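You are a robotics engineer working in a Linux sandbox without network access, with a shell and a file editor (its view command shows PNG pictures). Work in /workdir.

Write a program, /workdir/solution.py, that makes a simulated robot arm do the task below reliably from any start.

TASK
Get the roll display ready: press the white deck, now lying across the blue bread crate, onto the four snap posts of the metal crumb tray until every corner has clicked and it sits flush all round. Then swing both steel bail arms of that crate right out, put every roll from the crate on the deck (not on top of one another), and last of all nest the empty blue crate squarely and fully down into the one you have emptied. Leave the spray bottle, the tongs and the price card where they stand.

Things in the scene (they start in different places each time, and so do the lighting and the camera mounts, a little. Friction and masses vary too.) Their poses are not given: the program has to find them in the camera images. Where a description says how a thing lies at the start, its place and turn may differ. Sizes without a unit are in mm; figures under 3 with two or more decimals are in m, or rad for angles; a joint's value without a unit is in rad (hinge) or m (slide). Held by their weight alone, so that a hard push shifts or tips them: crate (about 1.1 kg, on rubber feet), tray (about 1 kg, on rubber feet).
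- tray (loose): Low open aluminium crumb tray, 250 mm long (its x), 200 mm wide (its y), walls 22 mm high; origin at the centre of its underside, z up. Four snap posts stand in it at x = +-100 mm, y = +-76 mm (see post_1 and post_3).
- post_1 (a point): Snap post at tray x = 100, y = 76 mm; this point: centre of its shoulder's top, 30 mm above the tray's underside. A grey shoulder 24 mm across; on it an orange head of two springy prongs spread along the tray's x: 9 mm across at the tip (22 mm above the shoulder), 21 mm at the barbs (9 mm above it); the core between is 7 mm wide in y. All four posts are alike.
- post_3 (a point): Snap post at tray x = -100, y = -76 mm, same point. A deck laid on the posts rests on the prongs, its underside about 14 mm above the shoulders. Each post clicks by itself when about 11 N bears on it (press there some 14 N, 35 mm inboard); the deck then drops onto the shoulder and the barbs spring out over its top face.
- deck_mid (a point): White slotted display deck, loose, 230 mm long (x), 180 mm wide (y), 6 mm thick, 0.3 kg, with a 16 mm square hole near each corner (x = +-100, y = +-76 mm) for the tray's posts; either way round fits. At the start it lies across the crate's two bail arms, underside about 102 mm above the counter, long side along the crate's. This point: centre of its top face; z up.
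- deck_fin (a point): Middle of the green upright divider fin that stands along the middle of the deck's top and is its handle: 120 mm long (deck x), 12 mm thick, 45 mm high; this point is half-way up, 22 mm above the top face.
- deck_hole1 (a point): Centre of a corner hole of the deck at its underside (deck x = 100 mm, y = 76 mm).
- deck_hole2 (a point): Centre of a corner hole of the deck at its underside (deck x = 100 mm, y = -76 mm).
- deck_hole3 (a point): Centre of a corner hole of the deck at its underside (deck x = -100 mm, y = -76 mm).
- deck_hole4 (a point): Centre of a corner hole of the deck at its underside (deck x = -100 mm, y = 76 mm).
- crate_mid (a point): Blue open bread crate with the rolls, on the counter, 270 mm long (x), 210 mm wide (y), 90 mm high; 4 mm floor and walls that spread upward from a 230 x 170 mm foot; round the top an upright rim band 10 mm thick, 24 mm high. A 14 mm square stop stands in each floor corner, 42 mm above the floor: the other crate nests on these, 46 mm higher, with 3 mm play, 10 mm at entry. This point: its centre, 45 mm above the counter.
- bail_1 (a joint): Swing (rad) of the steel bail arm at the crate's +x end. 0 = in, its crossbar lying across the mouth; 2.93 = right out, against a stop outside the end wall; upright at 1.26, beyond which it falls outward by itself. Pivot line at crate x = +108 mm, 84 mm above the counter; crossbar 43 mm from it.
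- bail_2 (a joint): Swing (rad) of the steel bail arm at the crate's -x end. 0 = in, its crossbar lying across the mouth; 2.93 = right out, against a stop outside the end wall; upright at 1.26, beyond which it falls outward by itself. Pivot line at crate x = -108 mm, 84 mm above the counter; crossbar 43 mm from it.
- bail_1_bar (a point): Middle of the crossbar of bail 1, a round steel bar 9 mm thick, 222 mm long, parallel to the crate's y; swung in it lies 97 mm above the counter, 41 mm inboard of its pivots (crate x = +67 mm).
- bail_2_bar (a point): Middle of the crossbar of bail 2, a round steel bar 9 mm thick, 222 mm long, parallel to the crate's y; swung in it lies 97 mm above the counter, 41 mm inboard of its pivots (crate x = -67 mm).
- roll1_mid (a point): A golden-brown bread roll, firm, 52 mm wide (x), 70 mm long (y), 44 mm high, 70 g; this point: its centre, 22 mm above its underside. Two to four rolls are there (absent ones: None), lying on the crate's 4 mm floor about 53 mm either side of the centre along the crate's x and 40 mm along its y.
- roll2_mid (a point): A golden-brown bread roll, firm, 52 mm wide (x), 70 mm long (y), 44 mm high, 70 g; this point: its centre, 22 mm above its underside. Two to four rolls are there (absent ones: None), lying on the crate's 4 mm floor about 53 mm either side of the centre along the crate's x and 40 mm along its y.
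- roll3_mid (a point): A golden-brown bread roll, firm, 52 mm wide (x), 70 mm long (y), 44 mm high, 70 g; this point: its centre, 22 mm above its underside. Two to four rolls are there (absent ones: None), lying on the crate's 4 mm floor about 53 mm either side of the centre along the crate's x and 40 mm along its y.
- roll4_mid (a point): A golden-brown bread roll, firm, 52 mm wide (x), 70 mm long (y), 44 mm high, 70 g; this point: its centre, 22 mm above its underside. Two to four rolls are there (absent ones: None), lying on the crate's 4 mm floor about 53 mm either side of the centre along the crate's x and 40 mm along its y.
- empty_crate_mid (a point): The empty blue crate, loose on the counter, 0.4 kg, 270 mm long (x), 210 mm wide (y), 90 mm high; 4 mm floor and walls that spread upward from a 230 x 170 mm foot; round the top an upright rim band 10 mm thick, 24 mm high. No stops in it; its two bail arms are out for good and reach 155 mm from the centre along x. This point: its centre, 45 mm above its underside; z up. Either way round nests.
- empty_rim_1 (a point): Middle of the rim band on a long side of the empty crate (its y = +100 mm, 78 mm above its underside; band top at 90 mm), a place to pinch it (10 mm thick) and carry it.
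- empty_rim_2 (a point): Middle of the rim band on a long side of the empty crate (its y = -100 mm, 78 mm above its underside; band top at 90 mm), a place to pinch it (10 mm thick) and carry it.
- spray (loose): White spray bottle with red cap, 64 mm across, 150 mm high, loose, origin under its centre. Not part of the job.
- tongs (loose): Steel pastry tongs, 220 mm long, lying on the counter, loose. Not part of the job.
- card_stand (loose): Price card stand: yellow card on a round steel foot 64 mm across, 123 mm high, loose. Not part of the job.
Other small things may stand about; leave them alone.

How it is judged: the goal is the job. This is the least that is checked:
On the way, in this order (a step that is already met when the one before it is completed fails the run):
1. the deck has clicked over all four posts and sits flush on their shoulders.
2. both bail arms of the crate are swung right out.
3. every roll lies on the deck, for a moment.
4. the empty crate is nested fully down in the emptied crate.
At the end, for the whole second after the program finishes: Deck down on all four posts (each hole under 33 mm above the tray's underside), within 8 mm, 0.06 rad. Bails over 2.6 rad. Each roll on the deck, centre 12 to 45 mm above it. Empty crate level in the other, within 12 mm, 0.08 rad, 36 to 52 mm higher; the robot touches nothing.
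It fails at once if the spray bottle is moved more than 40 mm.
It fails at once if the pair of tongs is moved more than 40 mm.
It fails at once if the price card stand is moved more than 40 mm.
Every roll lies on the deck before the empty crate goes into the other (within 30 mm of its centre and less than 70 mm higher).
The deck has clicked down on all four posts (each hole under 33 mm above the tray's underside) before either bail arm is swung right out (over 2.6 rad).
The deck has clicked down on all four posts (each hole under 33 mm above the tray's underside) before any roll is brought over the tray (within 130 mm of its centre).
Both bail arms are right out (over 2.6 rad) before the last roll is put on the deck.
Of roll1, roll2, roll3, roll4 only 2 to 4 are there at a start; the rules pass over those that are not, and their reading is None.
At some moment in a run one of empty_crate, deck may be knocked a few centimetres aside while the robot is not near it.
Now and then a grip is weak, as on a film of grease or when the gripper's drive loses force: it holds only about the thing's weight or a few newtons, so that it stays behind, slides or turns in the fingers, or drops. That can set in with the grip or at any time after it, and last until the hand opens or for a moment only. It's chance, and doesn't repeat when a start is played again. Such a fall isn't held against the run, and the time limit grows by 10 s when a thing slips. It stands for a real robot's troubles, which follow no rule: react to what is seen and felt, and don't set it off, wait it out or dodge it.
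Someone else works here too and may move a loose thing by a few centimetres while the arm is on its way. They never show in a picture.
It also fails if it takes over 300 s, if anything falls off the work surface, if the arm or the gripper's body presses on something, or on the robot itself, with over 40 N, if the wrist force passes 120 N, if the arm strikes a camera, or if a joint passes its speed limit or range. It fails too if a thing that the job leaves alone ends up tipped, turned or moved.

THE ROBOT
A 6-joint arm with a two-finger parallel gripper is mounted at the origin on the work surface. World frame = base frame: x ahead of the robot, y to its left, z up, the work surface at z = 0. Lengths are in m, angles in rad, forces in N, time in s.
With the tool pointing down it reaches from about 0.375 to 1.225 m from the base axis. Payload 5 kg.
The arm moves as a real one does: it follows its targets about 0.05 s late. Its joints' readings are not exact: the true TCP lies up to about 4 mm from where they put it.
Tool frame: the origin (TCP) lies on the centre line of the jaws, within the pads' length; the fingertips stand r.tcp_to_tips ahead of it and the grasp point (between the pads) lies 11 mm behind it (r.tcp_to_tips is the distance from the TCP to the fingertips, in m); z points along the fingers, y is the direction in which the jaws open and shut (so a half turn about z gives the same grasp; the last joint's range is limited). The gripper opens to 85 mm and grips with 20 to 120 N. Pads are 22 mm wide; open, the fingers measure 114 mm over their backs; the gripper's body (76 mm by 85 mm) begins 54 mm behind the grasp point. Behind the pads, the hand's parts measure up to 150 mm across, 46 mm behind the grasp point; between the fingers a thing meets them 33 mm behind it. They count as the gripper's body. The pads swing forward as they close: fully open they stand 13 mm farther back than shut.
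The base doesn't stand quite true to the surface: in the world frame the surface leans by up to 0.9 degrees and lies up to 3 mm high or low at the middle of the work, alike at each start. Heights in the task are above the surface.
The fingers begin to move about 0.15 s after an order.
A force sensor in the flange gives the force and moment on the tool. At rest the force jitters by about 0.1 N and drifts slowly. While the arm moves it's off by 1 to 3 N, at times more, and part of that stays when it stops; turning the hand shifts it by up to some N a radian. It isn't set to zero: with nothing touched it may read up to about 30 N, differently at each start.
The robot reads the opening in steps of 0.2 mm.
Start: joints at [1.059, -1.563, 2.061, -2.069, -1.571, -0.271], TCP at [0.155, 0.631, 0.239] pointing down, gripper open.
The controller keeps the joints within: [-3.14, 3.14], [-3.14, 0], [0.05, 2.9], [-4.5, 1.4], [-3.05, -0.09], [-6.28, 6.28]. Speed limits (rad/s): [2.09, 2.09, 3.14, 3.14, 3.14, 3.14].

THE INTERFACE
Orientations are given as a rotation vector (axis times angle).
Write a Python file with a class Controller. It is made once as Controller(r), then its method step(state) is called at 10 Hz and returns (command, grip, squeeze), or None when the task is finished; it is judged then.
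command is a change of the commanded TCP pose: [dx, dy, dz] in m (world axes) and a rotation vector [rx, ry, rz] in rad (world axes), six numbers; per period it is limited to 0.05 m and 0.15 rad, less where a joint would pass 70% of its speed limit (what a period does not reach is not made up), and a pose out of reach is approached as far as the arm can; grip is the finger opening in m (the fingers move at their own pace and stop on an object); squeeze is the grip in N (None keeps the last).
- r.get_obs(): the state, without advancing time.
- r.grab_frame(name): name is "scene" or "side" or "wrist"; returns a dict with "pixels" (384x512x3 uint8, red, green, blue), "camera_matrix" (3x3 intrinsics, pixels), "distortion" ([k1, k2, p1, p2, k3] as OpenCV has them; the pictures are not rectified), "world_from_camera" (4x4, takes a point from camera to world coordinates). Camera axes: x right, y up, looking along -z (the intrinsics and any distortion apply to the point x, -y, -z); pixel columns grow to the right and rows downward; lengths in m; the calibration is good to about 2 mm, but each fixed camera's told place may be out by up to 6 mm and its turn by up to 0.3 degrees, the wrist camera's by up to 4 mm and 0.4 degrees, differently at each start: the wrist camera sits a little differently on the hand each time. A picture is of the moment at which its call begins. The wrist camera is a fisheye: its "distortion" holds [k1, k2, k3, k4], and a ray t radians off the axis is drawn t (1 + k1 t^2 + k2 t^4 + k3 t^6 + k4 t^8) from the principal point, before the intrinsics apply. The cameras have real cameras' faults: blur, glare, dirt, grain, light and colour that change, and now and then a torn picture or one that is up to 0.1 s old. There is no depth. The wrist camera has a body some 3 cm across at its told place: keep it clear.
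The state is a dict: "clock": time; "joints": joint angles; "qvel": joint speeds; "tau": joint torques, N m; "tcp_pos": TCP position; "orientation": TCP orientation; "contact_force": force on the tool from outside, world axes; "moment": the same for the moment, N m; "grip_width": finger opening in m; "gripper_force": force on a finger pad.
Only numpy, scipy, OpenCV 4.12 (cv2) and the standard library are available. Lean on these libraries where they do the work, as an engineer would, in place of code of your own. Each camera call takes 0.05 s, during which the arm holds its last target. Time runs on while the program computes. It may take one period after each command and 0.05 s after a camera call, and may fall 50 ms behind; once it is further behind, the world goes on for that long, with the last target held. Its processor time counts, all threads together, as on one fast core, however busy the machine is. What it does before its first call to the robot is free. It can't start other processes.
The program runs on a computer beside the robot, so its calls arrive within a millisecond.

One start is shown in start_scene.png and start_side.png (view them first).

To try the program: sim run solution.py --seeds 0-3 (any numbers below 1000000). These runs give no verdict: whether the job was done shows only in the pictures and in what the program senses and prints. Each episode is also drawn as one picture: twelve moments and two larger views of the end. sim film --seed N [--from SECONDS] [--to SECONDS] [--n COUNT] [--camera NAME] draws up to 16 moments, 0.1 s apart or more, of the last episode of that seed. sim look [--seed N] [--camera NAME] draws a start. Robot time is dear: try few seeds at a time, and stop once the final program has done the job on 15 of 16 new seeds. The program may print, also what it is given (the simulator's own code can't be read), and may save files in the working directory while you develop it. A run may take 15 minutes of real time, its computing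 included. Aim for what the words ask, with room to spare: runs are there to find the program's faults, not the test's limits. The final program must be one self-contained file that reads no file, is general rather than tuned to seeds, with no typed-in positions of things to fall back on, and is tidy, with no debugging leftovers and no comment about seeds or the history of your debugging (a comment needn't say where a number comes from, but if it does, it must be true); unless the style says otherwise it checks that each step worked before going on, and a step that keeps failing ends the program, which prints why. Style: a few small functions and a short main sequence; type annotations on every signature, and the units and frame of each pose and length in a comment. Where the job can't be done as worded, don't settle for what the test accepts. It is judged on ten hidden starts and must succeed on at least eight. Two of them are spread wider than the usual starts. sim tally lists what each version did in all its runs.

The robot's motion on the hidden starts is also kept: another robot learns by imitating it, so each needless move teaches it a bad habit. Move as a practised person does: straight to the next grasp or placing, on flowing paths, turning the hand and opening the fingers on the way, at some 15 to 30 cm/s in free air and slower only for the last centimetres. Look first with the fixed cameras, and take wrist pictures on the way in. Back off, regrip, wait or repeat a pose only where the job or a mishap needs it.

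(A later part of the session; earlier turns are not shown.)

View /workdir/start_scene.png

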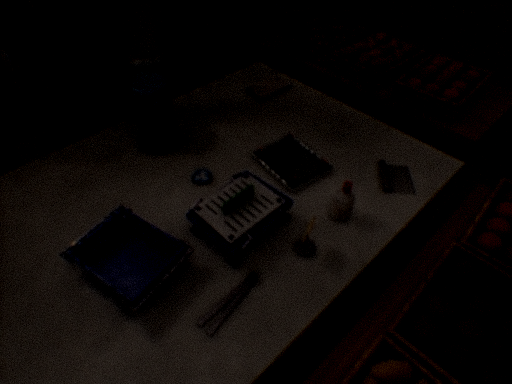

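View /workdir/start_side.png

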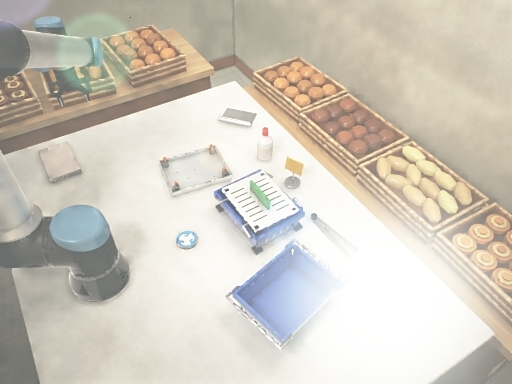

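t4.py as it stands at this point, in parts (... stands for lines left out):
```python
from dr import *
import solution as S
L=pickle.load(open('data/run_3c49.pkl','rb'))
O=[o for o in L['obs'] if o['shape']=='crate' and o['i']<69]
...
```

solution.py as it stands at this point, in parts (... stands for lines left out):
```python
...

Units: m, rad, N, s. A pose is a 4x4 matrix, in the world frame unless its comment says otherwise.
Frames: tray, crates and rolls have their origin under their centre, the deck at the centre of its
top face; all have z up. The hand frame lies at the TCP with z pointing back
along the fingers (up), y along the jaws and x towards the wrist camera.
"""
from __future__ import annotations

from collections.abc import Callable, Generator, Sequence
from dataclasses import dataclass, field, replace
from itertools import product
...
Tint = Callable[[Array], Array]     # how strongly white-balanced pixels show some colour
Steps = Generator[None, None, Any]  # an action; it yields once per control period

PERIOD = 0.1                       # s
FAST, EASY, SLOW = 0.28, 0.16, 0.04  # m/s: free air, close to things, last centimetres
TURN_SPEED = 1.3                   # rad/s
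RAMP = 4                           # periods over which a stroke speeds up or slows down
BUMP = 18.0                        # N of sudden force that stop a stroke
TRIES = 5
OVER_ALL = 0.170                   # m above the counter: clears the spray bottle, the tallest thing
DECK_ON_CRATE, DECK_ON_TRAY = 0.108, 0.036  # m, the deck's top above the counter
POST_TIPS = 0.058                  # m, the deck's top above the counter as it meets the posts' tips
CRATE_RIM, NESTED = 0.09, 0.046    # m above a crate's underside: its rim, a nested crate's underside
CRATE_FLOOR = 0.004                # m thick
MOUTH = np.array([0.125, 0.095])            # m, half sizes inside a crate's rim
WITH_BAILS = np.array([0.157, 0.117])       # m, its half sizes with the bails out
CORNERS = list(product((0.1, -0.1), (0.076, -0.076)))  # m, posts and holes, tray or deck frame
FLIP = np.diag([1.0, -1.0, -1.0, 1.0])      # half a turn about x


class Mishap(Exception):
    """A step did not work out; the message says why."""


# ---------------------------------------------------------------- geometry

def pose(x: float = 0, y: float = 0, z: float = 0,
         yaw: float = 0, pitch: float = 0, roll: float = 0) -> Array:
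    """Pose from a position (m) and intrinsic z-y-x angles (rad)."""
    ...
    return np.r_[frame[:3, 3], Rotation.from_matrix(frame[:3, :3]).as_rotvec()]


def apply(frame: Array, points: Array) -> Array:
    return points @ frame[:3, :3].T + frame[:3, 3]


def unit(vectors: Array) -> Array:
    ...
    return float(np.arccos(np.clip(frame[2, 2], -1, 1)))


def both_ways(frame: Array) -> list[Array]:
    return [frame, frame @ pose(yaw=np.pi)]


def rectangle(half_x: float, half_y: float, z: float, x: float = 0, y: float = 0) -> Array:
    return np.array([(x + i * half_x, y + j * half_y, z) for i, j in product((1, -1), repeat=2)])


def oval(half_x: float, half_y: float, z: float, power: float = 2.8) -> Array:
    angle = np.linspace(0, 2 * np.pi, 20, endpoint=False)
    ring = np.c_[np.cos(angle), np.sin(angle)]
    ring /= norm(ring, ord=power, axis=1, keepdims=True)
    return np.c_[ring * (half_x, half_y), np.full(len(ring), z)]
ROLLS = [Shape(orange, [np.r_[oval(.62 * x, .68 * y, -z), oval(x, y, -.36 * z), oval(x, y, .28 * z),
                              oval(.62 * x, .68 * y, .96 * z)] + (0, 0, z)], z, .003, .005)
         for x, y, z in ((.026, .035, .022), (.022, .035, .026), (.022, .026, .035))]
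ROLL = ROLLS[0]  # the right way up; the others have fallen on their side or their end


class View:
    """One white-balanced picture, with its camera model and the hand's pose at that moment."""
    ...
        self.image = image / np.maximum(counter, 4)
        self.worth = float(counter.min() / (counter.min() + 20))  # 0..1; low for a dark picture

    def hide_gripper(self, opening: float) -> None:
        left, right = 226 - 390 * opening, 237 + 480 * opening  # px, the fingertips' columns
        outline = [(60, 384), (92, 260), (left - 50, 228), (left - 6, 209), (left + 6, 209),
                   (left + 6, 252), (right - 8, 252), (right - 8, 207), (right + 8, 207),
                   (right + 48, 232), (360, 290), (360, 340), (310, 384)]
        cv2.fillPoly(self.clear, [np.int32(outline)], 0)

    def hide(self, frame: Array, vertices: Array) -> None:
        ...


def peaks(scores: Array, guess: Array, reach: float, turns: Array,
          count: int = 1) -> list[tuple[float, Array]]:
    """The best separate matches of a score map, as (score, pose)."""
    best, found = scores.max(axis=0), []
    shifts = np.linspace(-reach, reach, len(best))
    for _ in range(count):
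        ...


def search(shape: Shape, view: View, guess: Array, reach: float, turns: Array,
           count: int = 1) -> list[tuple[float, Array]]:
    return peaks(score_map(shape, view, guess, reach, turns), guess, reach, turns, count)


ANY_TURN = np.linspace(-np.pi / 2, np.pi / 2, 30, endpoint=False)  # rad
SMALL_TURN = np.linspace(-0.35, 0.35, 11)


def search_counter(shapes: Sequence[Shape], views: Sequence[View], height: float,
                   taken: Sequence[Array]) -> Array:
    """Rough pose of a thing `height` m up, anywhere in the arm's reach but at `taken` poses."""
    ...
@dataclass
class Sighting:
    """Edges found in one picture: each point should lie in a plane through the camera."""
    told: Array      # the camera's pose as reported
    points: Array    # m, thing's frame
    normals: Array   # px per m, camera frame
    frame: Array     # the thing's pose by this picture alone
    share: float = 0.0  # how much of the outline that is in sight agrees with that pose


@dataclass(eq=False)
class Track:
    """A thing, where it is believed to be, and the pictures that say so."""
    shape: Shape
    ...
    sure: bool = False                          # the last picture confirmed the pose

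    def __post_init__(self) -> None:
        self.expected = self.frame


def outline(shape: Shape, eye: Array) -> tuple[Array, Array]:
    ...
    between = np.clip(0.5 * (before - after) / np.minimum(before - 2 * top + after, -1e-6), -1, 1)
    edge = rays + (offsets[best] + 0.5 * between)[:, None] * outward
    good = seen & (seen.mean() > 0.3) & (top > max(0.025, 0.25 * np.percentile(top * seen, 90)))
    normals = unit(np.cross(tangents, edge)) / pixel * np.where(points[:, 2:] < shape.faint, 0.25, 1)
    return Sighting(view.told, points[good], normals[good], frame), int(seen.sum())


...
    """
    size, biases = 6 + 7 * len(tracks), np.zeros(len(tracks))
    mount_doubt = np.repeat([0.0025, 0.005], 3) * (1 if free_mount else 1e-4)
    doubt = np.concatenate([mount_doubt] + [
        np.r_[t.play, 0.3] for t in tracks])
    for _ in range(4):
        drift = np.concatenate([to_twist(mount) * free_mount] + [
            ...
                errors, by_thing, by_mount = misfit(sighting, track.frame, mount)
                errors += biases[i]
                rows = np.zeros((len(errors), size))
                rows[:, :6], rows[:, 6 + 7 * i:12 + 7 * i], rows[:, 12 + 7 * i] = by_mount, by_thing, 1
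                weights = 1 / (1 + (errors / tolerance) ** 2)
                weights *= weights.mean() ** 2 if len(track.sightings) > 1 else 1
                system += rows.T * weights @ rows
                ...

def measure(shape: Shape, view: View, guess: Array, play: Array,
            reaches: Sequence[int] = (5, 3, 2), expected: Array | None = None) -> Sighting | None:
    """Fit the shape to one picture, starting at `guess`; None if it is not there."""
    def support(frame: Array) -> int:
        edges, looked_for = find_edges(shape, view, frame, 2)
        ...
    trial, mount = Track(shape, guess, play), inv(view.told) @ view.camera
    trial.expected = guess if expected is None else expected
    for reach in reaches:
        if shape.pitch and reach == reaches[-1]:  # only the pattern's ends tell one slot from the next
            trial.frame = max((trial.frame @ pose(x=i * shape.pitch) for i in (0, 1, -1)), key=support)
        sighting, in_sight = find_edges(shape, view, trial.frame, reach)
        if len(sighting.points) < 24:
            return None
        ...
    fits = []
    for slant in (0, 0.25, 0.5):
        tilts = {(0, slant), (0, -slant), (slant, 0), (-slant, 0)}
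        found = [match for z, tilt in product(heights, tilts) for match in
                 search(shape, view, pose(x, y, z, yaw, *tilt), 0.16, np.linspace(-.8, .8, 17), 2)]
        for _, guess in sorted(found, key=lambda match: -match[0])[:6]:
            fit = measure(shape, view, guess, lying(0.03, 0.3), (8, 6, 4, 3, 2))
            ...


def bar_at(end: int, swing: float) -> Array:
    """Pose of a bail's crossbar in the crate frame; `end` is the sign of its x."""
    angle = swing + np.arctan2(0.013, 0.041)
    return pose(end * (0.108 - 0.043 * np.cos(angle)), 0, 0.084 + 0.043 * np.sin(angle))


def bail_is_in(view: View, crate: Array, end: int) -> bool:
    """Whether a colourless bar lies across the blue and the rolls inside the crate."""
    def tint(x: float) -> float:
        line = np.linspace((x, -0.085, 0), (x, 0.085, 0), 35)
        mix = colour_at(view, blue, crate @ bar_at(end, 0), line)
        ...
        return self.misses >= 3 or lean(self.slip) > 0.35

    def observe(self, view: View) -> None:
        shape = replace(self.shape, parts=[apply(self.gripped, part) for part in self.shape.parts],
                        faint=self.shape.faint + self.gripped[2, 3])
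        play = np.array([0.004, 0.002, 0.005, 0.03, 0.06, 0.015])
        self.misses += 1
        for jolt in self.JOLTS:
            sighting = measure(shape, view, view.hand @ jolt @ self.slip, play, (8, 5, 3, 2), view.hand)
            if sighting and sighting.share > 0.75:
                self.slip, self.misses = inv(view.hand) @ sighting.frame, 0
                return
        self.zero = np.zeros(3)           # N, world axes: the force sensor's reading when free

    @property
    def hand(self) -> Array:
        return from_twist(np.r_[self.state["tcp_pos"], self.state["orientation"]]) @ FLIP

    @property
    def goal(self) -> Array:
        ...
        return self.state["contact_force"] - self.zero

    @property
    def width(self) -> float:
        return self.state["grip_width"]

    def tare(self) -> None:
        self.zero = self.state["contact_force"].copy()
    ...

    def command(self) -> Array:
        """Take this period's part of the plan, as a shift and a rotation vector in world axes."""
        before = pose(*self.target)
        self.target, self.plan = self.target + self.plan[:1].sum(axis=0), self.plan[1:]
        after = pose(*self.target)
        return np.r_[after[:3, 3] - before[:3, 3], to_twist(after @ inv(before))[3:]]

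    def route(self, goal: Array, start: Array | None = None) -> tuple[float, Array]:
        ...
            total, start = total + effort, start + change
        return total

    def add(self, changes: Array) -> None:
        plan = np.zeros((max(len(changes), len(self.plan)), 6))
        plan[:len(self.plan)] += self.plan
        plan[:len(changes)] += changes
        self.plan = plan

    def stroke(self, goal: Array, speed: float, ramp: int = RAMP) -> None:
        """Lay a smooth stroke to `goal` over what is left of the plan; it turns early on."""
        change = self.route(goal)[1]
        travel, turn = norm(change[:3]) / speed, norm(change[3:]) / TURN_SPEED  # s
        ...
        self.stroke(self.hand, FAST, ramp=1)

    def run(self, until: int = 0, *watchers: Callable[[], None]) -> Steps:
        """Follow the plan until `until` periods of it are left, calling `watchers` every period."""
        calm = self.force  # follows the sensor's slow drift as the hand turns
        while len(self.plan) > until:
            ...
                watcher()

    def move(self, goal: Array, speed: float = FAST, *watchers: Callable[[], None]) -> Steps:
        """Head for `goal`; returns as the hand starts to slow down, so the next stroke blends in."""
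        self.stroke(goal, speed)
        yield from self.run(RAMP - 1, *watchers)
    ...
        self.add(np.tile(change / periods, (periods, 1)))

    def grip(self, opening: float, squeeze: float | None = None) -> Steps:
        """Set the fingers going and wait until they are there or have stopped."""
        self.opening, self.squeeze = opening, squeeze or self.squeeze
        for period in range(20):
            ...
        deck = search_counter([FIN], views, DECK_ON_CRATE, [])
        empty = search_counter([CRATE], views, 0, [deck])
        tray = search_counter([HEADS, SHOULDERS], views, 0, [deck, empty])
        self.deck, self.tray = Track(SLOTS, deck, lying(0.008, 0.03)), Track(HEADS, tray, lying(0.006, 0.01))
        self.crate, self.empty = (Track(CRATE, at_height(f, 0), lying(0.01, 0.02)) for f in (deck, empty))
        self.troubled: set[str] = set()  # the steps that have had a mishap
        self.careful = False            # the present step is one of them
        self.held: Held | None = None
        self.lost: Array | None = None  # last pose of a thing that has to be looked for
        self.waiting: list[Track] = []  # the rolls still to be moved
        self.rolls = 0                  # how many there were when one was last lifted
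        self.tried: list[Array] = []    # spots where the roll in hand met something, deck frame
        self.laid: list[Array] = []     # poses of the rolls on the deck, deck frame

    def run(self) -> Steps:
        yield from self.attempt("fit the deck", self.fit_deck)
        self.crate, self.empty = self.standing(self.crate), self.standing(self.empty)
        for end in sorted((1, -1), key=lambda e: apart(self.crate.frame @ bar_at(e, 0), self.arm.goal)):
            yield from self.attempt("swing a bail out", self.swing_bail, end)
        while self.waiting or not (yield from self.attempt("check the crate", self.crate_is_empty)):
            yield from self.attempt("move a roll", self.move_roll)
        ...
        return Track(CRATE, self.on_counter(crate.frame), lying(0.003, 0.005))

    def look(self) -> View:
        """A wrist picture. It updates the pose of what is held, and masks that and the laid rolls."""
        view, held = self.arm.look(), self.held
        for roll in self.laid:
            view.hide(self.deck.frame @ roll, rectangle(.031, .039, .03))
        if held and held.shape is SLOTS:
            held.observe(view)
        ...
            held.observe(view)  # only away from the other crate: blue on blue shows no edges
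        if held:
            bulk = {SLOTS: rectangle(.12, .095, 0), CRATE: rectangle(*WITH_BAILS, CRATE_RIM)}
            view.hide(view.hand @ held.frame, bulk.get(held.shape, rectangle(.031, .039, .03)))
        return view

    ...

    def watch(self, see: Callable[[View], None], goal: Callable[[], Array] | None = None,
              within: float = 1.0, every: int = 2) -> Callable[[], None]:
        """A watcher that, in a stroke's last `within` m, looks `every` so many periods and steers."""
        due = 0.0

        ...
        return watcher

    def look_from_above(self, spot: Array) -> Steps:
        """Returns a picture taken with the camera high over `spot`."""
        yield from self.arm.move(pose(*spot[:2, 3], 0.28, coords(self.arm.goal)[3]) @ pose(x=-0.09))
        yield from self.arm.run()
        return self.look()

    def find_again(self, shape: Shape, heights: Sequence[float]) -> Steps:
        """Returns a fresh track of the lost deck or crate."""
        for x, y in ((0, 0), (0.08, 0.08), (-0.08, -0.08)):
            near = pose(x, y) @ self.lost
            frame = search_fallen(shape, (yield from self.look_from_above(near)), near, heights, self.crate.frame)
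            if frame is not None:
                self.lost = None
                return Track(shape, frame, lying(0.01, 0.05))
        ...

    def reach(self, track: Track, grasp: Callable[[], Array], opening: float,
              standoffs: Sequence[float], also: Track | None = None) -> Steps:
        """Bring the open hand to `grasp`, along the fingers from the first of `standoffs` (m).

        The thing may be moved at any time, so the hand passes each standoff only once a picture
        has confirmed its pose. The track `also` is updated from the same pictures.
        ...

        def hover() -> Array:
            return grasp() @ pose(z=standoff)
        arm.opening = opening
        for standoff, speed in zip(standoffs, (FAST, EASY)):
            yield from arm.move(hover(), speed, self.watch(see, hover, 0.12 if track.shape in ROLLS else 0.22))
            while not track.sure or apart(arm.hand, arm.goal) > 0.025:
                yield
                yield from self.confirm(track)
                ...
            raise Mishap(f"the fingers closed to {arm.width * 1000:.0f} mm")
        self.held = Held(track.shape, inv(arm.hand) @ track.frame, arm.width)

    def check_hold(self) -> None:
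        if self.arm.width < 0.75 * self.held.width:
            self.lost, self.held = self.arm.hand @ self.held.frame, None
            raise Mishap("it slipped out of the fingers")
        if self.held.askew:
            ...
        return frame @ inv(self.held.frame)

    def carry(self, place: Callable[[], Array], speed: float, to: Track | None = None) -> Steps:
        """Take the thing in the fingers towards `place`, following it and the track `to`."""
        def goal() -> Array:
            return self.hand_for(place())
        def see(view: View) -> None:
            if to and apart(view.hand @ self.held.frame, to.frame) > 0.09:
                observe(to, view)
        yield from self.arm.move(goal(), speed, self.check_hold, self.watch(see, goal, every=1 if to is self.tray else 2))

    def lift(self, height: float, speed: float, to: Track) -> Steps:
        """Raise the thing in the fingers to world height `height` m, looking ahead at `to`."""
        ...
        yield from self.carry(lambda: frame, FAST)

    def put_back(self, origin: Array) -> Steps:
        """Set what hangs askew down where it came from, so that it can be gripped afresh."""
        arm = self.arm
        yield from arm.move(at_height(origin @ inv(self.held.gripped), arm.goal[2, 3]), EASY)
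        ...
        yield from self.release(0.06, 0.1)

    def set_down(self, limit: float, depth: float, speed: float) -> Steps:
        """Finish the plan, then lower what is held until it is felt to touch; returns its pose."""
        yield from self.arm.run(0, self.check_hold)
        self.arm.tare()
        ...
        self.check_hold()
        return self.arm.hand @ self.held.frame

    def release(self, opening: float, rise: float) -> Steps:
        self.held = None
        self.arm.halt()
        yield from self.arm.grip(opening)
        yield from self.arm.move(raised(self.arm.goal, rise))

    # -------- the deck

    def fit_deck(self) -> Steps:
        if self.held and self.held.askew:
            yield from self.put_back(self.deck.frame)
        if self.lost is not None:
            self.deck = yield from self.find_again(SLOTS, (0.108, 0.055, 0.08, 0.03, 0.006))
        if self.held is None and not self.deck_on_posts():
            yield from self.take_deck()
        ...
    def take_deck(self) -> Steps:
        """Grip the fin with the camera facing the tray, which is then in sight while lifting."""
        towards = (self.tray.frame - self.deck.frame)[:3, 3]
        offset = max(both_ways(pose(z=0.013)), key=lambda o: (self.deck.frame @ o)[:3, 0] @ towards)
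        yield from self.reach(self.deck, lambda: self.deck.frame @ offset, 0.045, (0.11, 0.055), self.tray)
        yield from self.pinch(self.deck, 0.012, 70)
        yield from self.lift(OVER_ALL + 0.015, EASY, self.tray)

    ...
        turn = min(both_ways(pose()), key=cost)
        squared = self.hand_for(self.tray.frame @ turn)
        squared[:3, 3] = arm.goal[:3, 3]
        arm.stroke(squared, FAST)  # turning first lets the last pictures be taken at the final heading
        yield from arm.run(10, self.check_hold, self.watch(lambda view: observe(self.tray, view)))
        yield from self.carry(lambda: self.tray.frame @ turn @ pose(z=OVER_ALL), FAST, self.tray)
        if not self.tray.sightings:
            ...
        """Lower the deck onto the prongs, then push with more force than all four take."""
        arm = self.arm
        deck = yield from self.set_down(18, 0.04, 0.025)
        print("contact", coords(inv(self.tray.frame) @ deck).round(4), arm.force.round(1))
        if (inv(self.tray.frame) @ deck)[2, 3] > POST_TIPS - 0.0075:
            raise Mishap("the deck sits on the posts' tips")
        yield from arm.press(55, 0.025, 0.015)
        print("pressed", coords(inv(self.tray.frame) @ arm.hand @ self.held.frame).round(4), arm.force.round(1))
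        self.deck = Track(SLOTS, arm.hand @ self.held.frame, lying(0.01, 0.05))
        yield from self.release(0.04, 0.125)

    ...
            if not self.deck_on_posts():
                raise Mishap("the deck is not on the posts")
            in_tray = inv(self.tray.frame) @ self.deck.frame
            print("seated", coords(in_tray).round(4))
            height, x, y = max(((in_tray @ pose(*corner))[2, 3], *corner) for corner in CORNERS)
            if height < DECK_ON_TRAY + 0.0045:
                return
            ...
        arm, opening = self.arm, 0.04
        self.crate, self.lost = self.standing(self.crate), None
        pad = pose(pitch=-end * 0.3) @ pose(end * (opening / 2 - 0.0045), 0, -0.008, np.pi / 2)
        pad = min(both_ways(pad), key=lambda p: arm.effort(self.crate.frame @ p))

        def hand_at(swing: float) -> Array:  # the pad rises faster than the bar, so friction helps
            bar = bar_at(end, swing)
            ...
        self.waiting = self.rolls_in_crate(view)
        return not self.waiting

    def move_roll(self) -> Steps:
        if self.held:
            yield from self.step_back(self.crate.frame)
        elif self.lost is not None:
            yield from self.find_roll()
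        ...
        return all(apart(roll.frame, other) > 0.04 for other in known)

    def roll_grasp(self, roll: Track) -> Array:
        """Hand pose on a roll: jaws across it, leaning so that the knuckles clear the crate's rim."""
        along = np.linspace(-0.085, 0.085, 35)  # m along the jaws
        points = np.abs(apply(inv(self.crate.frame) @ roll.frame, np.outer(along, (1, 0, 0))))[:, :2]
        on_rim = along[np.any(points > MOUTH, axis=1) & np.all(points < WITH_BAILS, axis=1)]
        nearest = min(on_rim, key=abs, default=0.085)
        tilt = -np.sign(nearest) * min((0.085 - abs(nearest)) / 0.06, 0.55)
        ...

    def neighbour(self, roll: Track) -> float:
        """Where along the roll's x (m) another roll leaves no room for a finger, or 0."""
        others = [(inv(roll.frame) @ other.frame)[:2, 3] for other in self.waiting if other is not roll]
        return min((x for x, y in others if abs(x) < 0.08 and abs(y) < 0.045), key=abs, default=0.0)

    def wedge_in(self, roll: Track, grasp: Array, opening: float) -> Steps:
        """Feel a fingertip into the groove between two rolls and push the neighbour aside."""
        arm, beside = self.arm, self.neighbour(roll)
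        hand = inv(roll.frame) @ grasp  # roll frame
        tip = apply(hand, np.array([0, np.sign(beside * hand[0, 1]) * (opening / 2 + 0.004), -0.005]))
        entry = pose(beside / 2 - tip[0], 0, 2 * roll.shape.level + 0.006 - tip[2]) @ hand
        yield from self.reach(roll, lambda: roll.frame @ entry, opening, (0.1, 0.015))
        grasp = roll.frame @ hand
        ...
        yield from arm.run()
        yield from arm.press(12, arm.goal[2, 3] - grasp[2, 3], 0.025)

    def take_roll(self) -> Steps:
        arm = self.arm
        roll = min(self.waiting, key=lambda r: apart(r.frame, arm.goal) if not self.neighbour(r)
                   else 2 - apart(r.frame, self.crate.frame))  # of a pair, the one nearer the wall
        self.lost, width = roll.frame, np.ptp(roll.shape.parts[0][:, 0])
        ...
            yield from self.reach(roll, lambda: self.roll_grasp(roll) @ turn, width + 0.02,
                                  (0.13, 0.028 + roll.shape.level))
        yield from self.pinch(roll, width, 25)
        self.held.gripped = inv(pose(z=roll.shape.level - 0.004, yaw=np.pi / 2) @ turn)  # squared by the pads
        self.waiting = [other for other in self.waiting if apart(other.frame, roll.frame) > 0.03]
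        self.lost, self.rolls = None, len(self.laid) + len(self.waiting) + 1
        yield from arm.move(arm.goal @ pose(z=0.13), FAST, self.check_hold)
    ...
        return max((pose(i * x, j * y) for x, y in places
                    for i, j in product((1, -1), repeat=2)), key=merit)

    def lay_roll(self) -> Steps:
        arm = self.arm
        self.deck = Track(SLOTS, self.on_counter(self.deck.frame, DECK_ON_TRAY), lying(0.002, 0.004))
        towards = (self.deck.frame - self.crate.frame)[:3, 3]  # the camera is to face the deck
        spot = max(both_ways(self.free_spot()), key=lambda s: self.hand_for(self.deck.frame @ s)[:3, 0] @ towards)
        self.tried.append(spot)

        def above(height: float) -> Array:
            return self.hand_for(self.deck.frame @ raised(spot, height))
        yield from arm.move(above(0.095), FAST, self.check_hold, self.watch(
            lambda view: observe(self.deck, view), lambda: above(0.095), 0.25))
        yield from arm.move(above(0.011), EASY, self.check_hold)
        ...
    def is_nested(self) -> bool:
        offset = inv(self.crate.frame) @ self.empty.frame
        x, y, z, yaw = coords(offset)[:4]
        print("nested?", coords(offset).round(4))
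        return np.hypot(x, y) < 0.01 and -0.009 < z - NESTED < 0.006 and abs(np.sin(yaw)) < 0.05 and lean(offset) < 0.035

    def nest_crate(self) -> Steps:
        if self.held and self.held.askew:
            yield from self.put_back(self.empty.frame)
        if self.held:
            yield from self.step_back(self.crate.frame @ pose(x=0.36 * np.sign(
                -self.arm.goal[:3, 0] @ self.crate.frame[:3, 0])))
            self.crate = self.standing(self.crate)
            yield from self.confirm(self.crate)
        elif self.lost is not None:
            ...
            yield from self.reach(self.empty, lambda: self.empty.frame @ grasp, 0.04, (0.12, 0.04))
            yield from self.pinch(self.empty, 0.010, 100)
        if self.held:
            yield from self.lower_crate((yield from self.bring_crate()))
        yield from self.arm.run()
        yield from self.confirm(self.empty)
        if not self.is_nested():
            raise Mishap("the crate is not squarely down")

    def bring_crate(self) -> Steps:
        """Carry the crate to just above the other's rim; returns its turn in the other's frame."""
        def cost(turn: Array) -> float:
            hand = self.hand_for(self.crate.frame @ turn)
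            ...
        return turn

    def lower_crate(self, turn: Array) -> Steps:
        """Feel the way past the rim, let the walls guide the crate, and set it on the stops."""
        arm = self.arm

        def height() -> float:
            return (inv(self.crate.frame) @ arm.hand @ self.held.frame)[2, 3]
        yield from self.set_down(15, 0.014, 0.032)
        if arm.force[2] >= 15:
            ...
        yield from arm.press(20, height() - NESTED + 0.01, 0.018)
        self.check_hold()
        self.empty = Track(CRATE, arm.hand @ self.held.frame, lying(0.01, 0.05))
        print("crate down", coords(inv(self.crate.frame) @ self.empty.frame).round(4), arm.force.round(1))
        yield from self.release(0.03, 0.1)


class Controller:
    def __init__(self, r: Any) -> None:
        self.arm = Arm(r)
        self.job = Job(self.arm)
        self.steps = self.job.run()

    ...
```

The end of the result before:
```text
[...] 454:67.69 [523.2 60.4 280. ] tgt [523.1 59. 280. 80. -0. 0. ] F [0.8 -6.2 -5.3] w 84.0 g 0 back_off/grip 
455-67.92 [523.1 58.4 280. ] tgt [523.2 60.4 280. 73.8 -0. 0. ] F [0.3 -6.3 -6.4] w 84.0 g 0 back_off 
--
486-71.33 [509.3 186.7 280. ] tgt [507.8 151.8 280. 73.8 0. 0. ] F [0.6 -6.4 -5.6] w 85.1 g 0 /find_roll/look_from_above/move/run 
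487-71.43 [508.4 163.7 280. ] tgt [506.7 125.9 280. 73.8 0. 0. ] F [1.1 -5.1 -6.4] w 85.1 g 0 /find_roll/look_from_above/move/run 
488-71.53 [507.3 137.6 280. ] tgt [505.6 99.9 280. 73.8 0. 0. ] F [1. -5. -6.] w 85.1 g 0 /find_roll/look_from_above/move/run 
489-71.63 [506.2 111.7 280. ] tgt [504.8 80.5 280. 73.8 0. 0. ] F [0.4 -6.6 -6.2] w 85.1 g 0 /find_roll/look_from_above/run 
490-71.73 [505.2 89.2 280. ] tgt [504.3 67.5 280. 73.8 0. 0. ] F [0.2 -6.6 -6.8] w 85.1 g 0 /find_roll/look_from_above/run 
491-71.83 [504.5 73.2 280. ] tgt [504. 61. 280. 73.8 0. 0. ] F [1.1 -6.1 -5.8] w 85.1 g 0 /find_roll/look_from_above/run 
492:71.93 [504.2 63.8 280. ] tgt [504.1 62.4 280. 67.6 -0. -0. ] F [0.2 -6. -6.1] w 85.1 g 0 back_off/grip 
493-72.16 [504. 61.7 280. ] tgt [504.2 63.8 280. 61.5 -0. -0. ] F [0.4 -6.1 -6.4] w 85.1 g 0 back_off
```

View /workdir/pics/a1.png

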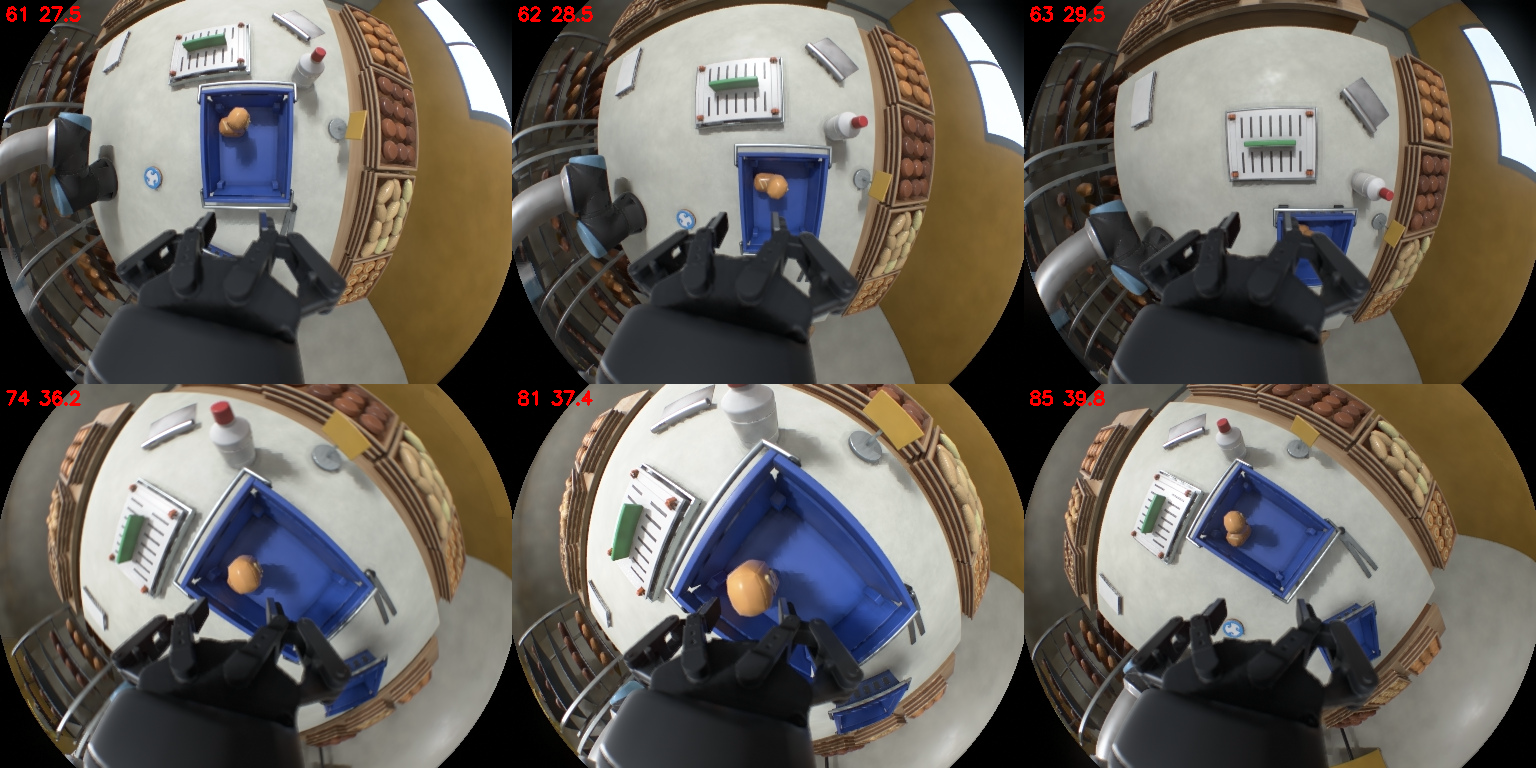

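```bash
cd /workdir && cat > chk.py <<'E'
import sys,glob,numpy as np,dev
from solution import *
for h in sys.argv[1:] or [f[-8:-4] for f in glob.glob('data/run_*.pkl')]:
    try: L=dev.run(h)
    except Exception as e: continue
    S=L['steps']
    if len(S)<50: continue
    o=np.array([s['out'][0] for s in S if s['out']])
    st=S[-1]['st']; hand=from_twist(np.r_[st['tcp_pos'],st['orientation']])@FLIP
    q=np.abs([s['st']['qvel'] for s in S]).max(0)
    print(h,len(S),'max turn %.3f shift %.3f'%(norm(o[:,3:],axis=1).max(),norm(o[:,:3],axis=1).max()),'end err',(to_twist(inv(hand)@pose(*S[-1]['target']))*[1e3,1e3,1e3,57,57,57]).round(1),q.round(2))
E
python3 chk.py; awk 'length>100{print FILENAME": "FNR": "length}' solution.py | wc -l; python3 -m pyflakes solution.py
```

```text
a7ab 422 max turn 0.254 shift 0.028 end err [ 0.2 -0.3  0.2  3.9  0.3  4.4] [0.66 0.37 0.31 0.79 1.2  1.72]
0821 894 max turn 0.130 shift 0.033 end err [ 0. -0. -0. -0.  0. -0.] [0.93 0.53 0.63 1.14 1.08 2.01]
4815 647 max turn 0.365 shift 0.029 end err [ 0.5  0.4  0.  -0.   0.   9.5] [0.78 0.52 0.42 0.7  1.15 1.64]
5a27 782 max turn 0.132 shift 0.033 end err [-2.  -0.3  3.9 -0.  -0.  -0. ] [1.18 0.84 0.88 0.82 1.2  1.79]
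28
```

```bash
cd /workdir && cp solution.py sol_before_tidy.py && cat > e1.py <<'E'
from ed import *
rep('''top face; all have z up. The hand frame lies at the TCP with z pointing back
along the fingers (up), y along the jaws and x towards the wrist camera.
"""''','''top face; all have z up. The hand frame lies at the TCP with z pointing back along the fingers
(up), y along the jaws and x towards the wrist camera.

The fixed cameras give rough poses. Wrist pictures taken on the way refine them, by fitting each
thing's outline to its edges. Job.run() is the main sequence.
"""''')
between('PERIOD = 0.1 ','class Mishap','''PERIOD = 0.1                         # s
FAST, EASY, SLOW = 0.28, 0.16, 0.04  # m/s: free air, close to things, last centimetres
TURN_SPEED = 1.25                    # rad/s
RAMP = 4                             # periods over which a stroke speeds up or slows down
BUMP = 18.0                          # N of sudden force that stop a stroke
TRIES = 5                            # per step

OVER_ALL = 0.170       # m above the counter: clears the spray bottle, the tallest thing
DECK_ON_CRATE = 0.108  # m above the counter: the deck's top at the start,
POST_TIPS = 0.058      # ... as it meets the posts' tips,
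DECK_ON_TRAY = 0.036   # ... and once it has clicked down
CRATE_FLOOR = 0.004    # m above a crate's underside: the top of its floor,
NESTED = 0.046         # ... the underside of a crate nested in it,
CRATE_RIM = 0.09       # ... and its rim
MOUTH = np.array([0.125, 0.095])       # m, crate frame: half sizes inside the rim,
WITH_BAILS = np.array([0.157, 0.117])  # ... and over the swung-out bails
CORNERS = list(product((0.1, -0.1), (0.076, -0.076)))  # m, tray or deck frame: posts and holes

FLIP = np.diag([1.0, -1.0, -1.0, 1.0])  # half a turn about x
ANY_TURN = np.linspace(-np.pi / 2, np.pi / 2, 30, endpoint=False)  # rad: yaws to search
SMALL_TURN = np.linspace(-0.35, 0.35, 11)                          # rad


''')
rep('''ANY_TURN = np.linspace(-np.pi / 2, np.pi / 2, 30, endpoint=False)  # rad
SMALL_TURN = np.linspace(-0.35, 0.35, 11)


def search_counter''','def search_counter')
rep('''def apply(frame: Array, points: Array) -> Array:
''','''def apply(frame: Array, points: Array) -> Array:
    """Points (m) given in `frame`, expressed in its parent."""
''')
rep('''def both_ways(frame: Array) -> list[Array]:
''','''def both_ways(frame: Array) -> list[Array]:
    """The pose and its half turn about its own z."""
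''')
rep('''y: float = 0) -> Array:
    return np.array([(x + i''','''y: float = 0) -> Array:
    """Corners (m) of a level rectangle centred on x, y, z."""
    return np.array([(x + i''')
rep('''power: float = 2.8) -> Array:
''','''power: float = 2.8) -> Array:
    """Points (m) round a level oval; power 2 makes it an ellipse, more makes it squarer."""
''')
rep('''ROLL = ROLLS[0]  # the right way up; the others have fallen on their side or their end
''','''ROLL = ROLLS[0]  # the right way up; the others have fallen on their side or their end
ROLL_BULK = rectangle(.031, .039, .03)  # m, roll frame: what a roll hides from above
''')
rep("view.hide(self.deck.frame @ roll, rectangle(.031, .039, .03))","view.hide(self.deck.frame @ roll, ROLL_BULK)")
rep("bulk.get(held.shape, rectangle(.031, .039, .03))","bulk.get(held.shape, ROLL_BULK)")
rep('''    def hide_gripper(self, opening: float) -> None:
''','''    def hide_gripper(self, opening: float) -> None:
        """Mask the hand, whose fingers stand `opening` m apart."""
''')
rep('''        outline = [(60, 384), (92, 260), (left - 50, 228), (left - 6, 209), (left + 6, 209),
                   (left + 6, 252), (right - 8, 252), (right - 8, 207), (right + 8, 207),
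                   (right + 48, 232), (360, 290), (360, 340), (310, 384)]
        cv2.fillPoly(self.clear, [np.int32(outline)], 0)''','''        border = [(60, 384), (92, 260), (left - 50, 228), (left - 6, 209), (left + 6, 209),
                  (left + 6, 252), (right - 8, 252), (right - 8, 207), (right + 8, 207),
                  (right + 48, 232), (360, 290), (360, 340), (310, 384)]
        cv2.fillPoly(self.clear, [np.int32(border)], 0)''')
rep('''           count: int = 1) -> list[tuple[float, Array]]:
    return peaks(score''','''           count: int = 1) -> list[tuple[float, Array]]:
    """Rough matches (score, pose) within `reach` m and `turns` rad of the pose `guess`."""
    return peaks(score''')
rep('''    frame: Array     # the thing's pose by this picture alone
    share: float = 0.0  # how much of the outline that is in sight agrees with that pose''','''    frame: Array     # the thing's pose by this picture alone
    share: float = 0  # how much of the outline that is in sight agrees with that pose''')
between("    told: Array      #","@dataclass(eq=False)\nclass Track",'''    told: Array         # the camera's pose as reported
    points: Array       # m, thing's frame
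    normals: Array      # px per m, camera frame
    frame: Array        # the thing's pose by this picture alone
    share: float = 0.0  # how much of the outline that is in sight agrees with that pose


''')
rep("        self.expected = self.frame\n","        self.expected = self.frame              # the pose that `play` is reckoned from\n")
rep('''    normals = unit(np.cross(tangents, edge)) / pixel * np.where(points[:, 2:] < shape.faint, 0.25, 1)
''','''    weights = np.where(points[:, 2:] < shape.faint, 0.25, 1)
    normals = unit(np.cross(tangents, edge)) / pixel * weights
''')
rep('''    doubt = np.concatenate([mount_doubt] + [
        np.r_[t.play, 0.3] for t in tracks])''','''    doubt = np.concatenate([mount_doubt] + [np.r_[t.play, 0.3] for t in tracks])''')
rep('''                rows[:, :6], rows[:, 6 + 7 * i:12 + 7 * i], rows[:, 12 + 7 * i] = by_mount, by_thing, 1
''','''                rows[:, :6] = by_mount
                rows[:, 6 + 7 * i:13 + 7 * i] = np.c_[by_thing, np.ones(len(errors))]
''')
rep('''        if shape.pitch and reach == reaches[-1]:  # only the pattern's ends tell one slot from the next
            trial.frame = max((trial.frame @ pose(x=i * shape.pitch) for i in (0, 1, -1)), key=support)
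''','''        if shape.pitch and reach == reaches[-1]:  # only the pattern's ends tell the slots apart
            aliases = [trial.frame @ pose(x=i * shape.pitch) for i in (0, 1, -1)]
            trial.frame = max(aliases, key=support)
''')
rep('''    """Fit the shape to one picture, starting at `guess`; None if it is not there."""''','''    """Fit the shape to one picture from the pose `guess`, seeking its edges within `reaches` px
    in turn; None if it is not there."""''')
rep('''        found = [match for z, tilt in product(heights, tilts) for match in
                 search(shape, view, pose(x, y, z, yaw, *tilt), 0.16, np.linspace(-.8, .8, 17), 2)]''','''        found = [match for z, tilt in product(heights, tilts) for match in
                 search(shape, view, pose(x, y, z, yaw, *tilt), 0.16, turns, count=2)]''')
rep('''    fits = []
    for slant''','''    fits, turns = [], np.linspace(-0.8, 0.8, 17)
    for slant''')
rep('''    """Pose of a bail's crossbar in the crate frame; `end` is the sign of its x."""''','''    """Pose of a crossbar swung by `swing` rad, crate frame; `end` is the sign of its x."""''')
rep('''    """Whether a colourless bar lies across the blue and the rolls inside the crate."""
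    def tint(x: float) -> float:''','''    """Whether a colourless bar lies across the blue and the rolls in the crate at this pose."""
    def tint(x: float) -> float:  # x: m beside the swung-in bar''')
rep('''        shape = replace(self.shape, parts=[apply(self.gripped, part) for part in self.shape.parts],''','''        """Update the slip from a wrist picture."""
        shape = replace(self.shape, parts=[apply(self.gripped, part) for part in self.shape.parts],''')
rep('''            sighting = measure(shape, view, view.hand @ jolt @ self.slip, play, (8, 5, 3, 2), view.hand)
''','''            guess = view.hand @ jolt @ self.slip
            sighting = measure(shape, view, guess, play, (8, 5, 3, 2), expected=view.hand)
''')
rep('''    def hand(self) -> Array:
''','''    def hand(self) -> Array:
        """The hand's pose as the joints give it."""
''')
rep('''    def width(self) -> float:
''','''    def width(self) -> float:
        """The fingers' opening, m."""
''')
rep('''        before = pose(*self.target)
        self.target, self.plan = self.target + self.plan[:1].sum(axis=0), self.plan[1:]
        after = pose(*self.target)
''','''        change, self.plan = self.plan[:1].sum(axis=0), self.plan[1:]
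        excess = 1 - TURN_SPEED * PERIOD / (norm(change[3:]) + 1e-9)
        if excess > 0:  # the robot would drop what it cannot turn in one period
            self.add(np.r_[0, 0, 0, excess * change[3:]][None])
            change[3:] *= 1 - excess
        before, self.target = pose(*self.target), self.target + change
        after = pose(*self.target)
''')
rep('''    def add(self, changes: Array) -> None:
''','''    def add(self, changes: Array) -> None:
        """Lay changes of coords(), one row per period, over the plan."""
''')
rep('''"""Lay a smooth stroke to `goal` over what is left of the plan; it turns early on."""''','''"""Lay a smooth stroke to `goal` at `speed` m/s over the plan; it turns early on."""''')
rep('''"""Follow the plan until `until` periods of it are left, calling `watchers` every period."""''','''"""Follow the plan until `until` periods of it are left, calling `watchers` each period."""''')
rep('''"""Head for `goal`; returns as the hand starts to slow down, so the next stroke blends in."""''','''"""Head for `goal`; ends as the hand starts to slow down, so the next stroke blends in."""''')
rep('''"""Set the fingers going and wait until they are there or have stopped."""''','''"""Send the fingers to `opening` m and wait until they are there or have stopped."""''')
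rep('''        self.deck, self.tray = Track(SLOTS, deck, lying(0.008, 0.03)), Track(HEADS, tray, lying(0.006, 0.01))
        self.crate, self.empty = (Track(CRATE, at_height(f, 0), lying(0.01, 0.02)) for f in (deck, empty))
        self.troubled: set[str] = set()  # the steps that have had a mishap
        self.careful = False            # the present step is one of them
        self.held: Held | None = None
        self.lost: Array | None = None  # last pose of a thing that has to be looked for
        self.waiting: list[Track] = []  # the rolls still to be moved
        self.rolls = 0                  # how many there were when one was last lifted
        self.tried: list[Array] = []    # spots where the roll in hand met something, deck frame
        self.laid: list[Array] = []     # poses of the rolls on the deck, deck frame

    def run(self) -> Steps:
        yield from self.attempt("fit the deck", self.fit_deck)
        self.crate, self.empty = self.standing(self.crate), self.standing(self.empty)
        for end in sorted((1, -1), key=lambda e: apart(self.crate.frame @ bar_at(e, 0), self.arm.goal)):
''','''        self.deck = Track(SLOTS, deck, lying(0.008, 0.03))
        self.tray = Track(HEADS, tray, lying(0.006, 0.01))
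        self.crate = Track(CRATE, at_height(deck, 0), lying(0.01, 0.02))
        self.empty = Track(CRATE, empty, lying(0.01, 0.02))
        self.troubled: set[str] = set()  # the steps that have had a mishap
        self.careful = False             # the present step is one of them
        self.held: Held | None = None
        self.lost: Array | None = None   # last pose of a thing that has to be looked for
        self.waiting: list[Track] = []   # the rolls still to be moved
        self.rolls = 0                   # how many there were in all when one was last lifted
        self.tried: list[Array] = []     # spots already tried for the roll in hand, deck frame
        self.laid: list[Array] = []      # poses of the rolls on the deck, deck frame

    def run(self) -> Steps:
        """The main sequence."""
        yield from self.attempt("fit the deck", self.fit_deck)
        self.crate, self.empty = self.standing(self.crate), self.standing(self.empty)
        nearer = 1 if (inv(self.crate.frame) @ self.arm.goal)[0, 3] > 0 else -1
        for end in (nearer, -nearer):
''')
rep('''"""A wrist picture. It updates the pose of what is held, and masks that and the laid rolls."""''','''"""A wrist picture. It updates the pose of what is held, and masks that and laid rolls."""''')
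rep('''"""A watcher that, in a stroke's last `within` m, looks `every` so many periods and steers."""''','''"""A watcher that looks `every` so many periods in a stroke's last `within` m and steers."""''')
rep('''        """Returns a picture taken with the camera high over `spot`."""
        yield from self.arm.move(pose(*spot[:2, 3], 0.28, coords(self.arm.goal)[3]) @ pose(x=-0.09))
''','''        """Returns a picture taken with the camera high over the pose `spot`."""
        camera = pose(*spot[:2, 3], 0.28, coords(self.arm.goal)[3])
        yield from self.arm.move(camera @ pose(x=-0.09))
''')
rep('''        """Returns a fresh track of the lost deck or crate."""''','''        """Returns a fresh track of the lost deck or crate, which lies at one of `heights` m."""''')
rep('''            frame = search_fallen(shape, (yield from self.look_from_above(near)), near, heights, self.crate.frame)
''','''            view = yield from self.look_from_above(near)
            frame = search_fallen(shape, view, near, heights, self.crate.frame)
''')
rep('''        """Bring the open hand to `grasp`, along the fingers from the first of `standoffs` (m).
''','''        """Bring the hand, `opening` m wide, to the pose `grasp` by way of `standoffs` m behind it.
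''')
rep('''        arm.opening = opening
        for standoff, speed in zip(standoffs, (FAST, EASY)):
            yield from arm.move(hover(), speed, self.watch(see, hover, 0.12 if track.shape in ROLLS else 0.22))
''','''        arm.opening, within = opening, 0.12 if track.shape in ROLLS else 0.22
        for standoff, speed in zip(standoffs, (FAST, 2 * SLOW if self.careful else EASY)):
            yield from arm.move(hover(), speed, self.watch(see, hover, within))
''')
rep('''    def check_hold(self) -> None:
''','''    def check_hold(self) -> None:
        """A watcher: the thing must still be in the fingers, and not askew."""
''')
rep('''        """Take the thing in the fingers towards `place`, following it and the track `to`."""''','''        """Take what is held towards the pose `place`, keeping an eye on it and the track `to`."""''')
rep('''        yield from self.arm.move(goal(), speed, self.check_hold, self.watch(see, goal, every=1 if to is self.tray else 2))
''','''        watcher = self.watch(see, goal, every=1 if to is self.tray else 2)
        yield from self.arm.move(goal(), speed, self.check_hold, watcher)
''')
rep('''"""Set what hangs askew down where it came from, so that it can be gripped afresh."""''','''"""Set what hangs askew down at the pose it came from, so that it can be gripped afresh."""''')
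rep('''"""Finish the plan, then lower what is held until it is felt to touch; returns its pose."""''','''"""Finish the plan, then lower what is held as Arm.press() does; returns its pose."""''')
rep('''rise: float) -> Steps:
        self.held = None
''','''rise: float) -> Steps:
        """Open the fingers to `opening` m and go up by `rise` m."""
        self.held = None
''')
rep('''    def fit_deck(self) -> Steps:
        if self.held and''','''    def fit_deck(self) -> Steps:
        """Get the deck clicked down on the posts, from wherever an earlier try has left it."""
        if self.held and''')
rep("self.find_again(SLOTS, (0.108, 0.055, 0.08, 0.03, 0.006))","self.find_again(SLOTS, (DECK_ON_CRATE, .055, .08, .03, .006))")
rep('''        offset = max(both_ways(pose(z=0.013)), key=lambda o: (self.deck.frame @ o)[:3, 0] @ towards)
        yield from self.reach(self.deck, lambda: self.deck.frame @ offset, 0.045, (0.11, 0.055), self.tray)
''','''        grasps = both_ways(pose(z=0.013))  # hand poses, deck frame
        grasp = max(grasps, key=lambda g: (self.deck.frame @ g)[:3, 0] @ towards)
        yield from self.reach(self.deck, lambda: self.deck.frame @ grasp, 0.045, (0.11, 0.055),
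                              also=self.tray)
''')
rep("        arm.stroke(squared, FAST)  # turning first lets the last pictures be taken at the final heading\n","        arm.stroke(squared, FAST)  # turned first, the last pictures are taken at the final heading\n")
rep('''        print("contact", coords(inv(self.tray.frame) @ deck).round(4), arm.force.round(1))\n''','')
rep('''        print("pressed", coords(inv(self.tray.frame) @ arm.hand @ self.held.frame).round(4), arm.force.round(1))\n''','')
rep('''            print("seated", coords(in_tray).round(4))\n''','')
rep('''        print("nested?", coords(offset).round(4))\n''','')
rep('''        print("crate down", coords(inv(self.crate.frame) @ self.empty.frame).round(4), arm.force.round(1))\n''','')
rep('''        pad = min(both_ways(pad), key=lambda p: arm.effort(self.crate.frame @ p))
''','''        pad = min(both_ways(pad), key=lambda p: arm.effort(self.crate.frame @ p))  # hand, bar frame
''')
rep('''    def move_roll(self) -> Steps:
''','''    def move_roll(self) -> Steps:
        """Get one more roll onto the deck, from wherever an earlier try has left things."""
''')
rep('''"""Hand pose on a roll: jaws across it, leaning so that the knuckles clear the crate's rim."""''','''"""Hand pose on a roll: jaws across it, leaning so that the knuckles clear the rim."""''')
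rep('''        points = np.abs(apply(inv(self.crate.frame) @ roll.frame, np.outer(along, (1, 0, 0))))[:, :2]
''','''        in_crate = inv(self.crate.frame) @ roll.frame
        points = np.abs(apply(in_crate, np.outer(along, (1, 0, 0))))[:, :2]
''')
rep('''        others = [(inv(roll.frame) @ other.frame)[:2, 3] for other in self.waiting if other is not roll]
''','''        others = [(inv(roll.frame) @ r.frame)[:2, 3] for r in self.waiting if r is not roll]
''')
rep('''        tip = apply(hand, np.array([0, np.sign(beside * hand[0, 1]) * (opening / 2 + 0.004), -0.005]))
''','''        side = np.sign(beside * hand[0, 1])
        tip = apply(hand, np.array([0, side * (opening / 2 + 0.004), -0.005]))
''')
rep('''    def take_roll(self) -> Steps:
''','''    def take_roll(self) -> Steps:
        """Pick up the nearest roll that has room for the fingers."""
''')
rep('''        self.held.gripped = inv(pose(z=roll.shape.level - 0.004, yaw=np.pi / 2) @ turn)  # squared by the pads
''','''        squared = pose(z=roll.shape.level - 0.004, yaw=np.pi / 2) @ turn  # hand, roll frame
        self.held.gripped = inv(squared)  # the pads square the roll up as they close
''')
rep('''    def lay_roll(self) -> Steps:
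        arm = self.arm
        self.deck = Track(SLOTS, self.on_counter(self.deck.frame, DECK_ON_TRAY), lying(0.002, 0.004))
        towards = (self.deck.frame - self.crate.frame)[:3, 3]  # the camera is to face the deck
        spot = max(both_ways(self.free_spot()), key=lambda s: self.hand_for(self.deck.frame @ s)[:3, 0] @ towards)
        self.tried.append(spot)

        def above(height: float) -> Array:''','''    def lay_roll(self) -> Steps:
        """Set the roll down on a free spot of the deck, and see that it lies there."""
        arm, seated = self.arm, self.on_counter(self.deck.frame, DECK_ON_TRAY)
        self.deck = Track(SLOTS, seated, lying(0.002, 0.004))
        towards = (seated - self.crate.frame)[:3, 3]  # the camera is to face the deck
        spot = max(both_ways(self.free_spot()),
                   key=lambda s: self.hand_for(seated @ s)[:3, 0] @ towards)
        self.tried.append(spot)

        def above(height: float) -> Array:  # the hand's pose with the roll `height` m over the spot''')
rep('''        return np.hypot(x, y) < 0.01 and -0.009 < z - NESTED < 0.006 and abs(np.sin(yaw)) < 0.05 and lean(offset) < 0.035
''','''        square = np.hypot(x, y) < 0.01 and abs(np.sin(yaw)) < 0.05 and lean(offset) < 0.035
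        return square and -0.009 < z - NESTED < 0.006
''')
rep('''    def nest_crate(self) -> Steps:
''','''    def nest_crate(self) -> Steps:
        """Get the empty crate down into the other, from wherever an earlier try has left it."""
''')
rep('''            yield from self.step_back(self.crate.frame @ pose(x=0.36 * np.sign(
                -self.arm.goal[:3, 0] @ self.crate.frame[:3, 0])))
''','''            behind = -np.sign(self.arm.goal[:3, 0] @ self.crate.frame[:3, 0])  # the camera
            yield from self.step_back(self.crate.frame @ pose(x=0.36 * behind))
''')
rep("behind = -np.sign(self.arm.goal[:3, 0] @ self.crate.frame[:3, 0])  # the camera","facing = np.sign(self.arm.goal[:3, 0] @ self.crate.frame[:3, 0])")
rep("pose(x=0.36 * behind)","pose(x=-0.36 * facing)")
rep('''            yield from self.lower_crate((yield from self.bring_crate()))
''','''            yield from self.bring_crate()
            yield from self.lower_crate()
''')
between('''        """Carry the crate to just above''','''        """Feel the way past''','''        """Carry the crate to just above the other's rim."""
        def cost(turn: Array) -> float:  # of the two long sides, the hand takes the nearer one
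            hand = self.hand_for(self.crate.frame @ turn)
            return self.arm.effort(hand) + (0 if inside else 15 * norm(hand[:2, 3]))

        def above(height: float) -> Array:  # the crate's pose `height` m over the other's underside
            return self.crate.frame @ turn @ pose(z=height)
        inside = apart(self.arm.goal @ self.held.frame, self.crate.frame) < 0.03  # after a drop
        turn = min(both_ways(pose()), key=cost)
        glimpse = self.standing(self.crate)  # seen at a slant, so good only for telling a move
        if inside:
            yield from self.lift(CRATE_RIM + 0.01, EASY, glimpse)
        else:
            yield from self.lift(OVER_ALL + 0.01, FAST, glimpse)
            yield from self.carry(lambda: above(OVER_ALL), FAST, glimpse)
        if len(glimpse.sightings) > 1 and apart(glimpse.frame, self.crate.frame) > 0.018:
            self.crate = glimpse
        yield from self.carry(lambda: above(CRATE_RIM + 0.008), EASY)

    def lower_crate(self) -> Steps:
''')
rep('''        def height() -> float:
''','''        def height() -> float:  # m, of its underside over the other's
''')
rep('''class Controller:
''','''class Controller:
    """Runs the job, one control period per call of step()."""

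''')
save()
E
python3 e1.py; awk 'length>100{print FNR": "$0}' solution.py; python3 -c "import solution"; wc -l solution.py; cat ed.py
```

```text
1277 solution.py
s=open('/workdir/solution.py').read()
def rep(a,b):
    global s
    assert s.count(a)==1,(s.count(a),a)
    s=s.replace(a,b)
def between(a,b,new):
    global s
    i=s.index(a); j=s.index(b,i) if b else len(s)
    s=s[:i]+new+s[j:]
def save(): open('/workdir/solution.py','w').write(s)
```

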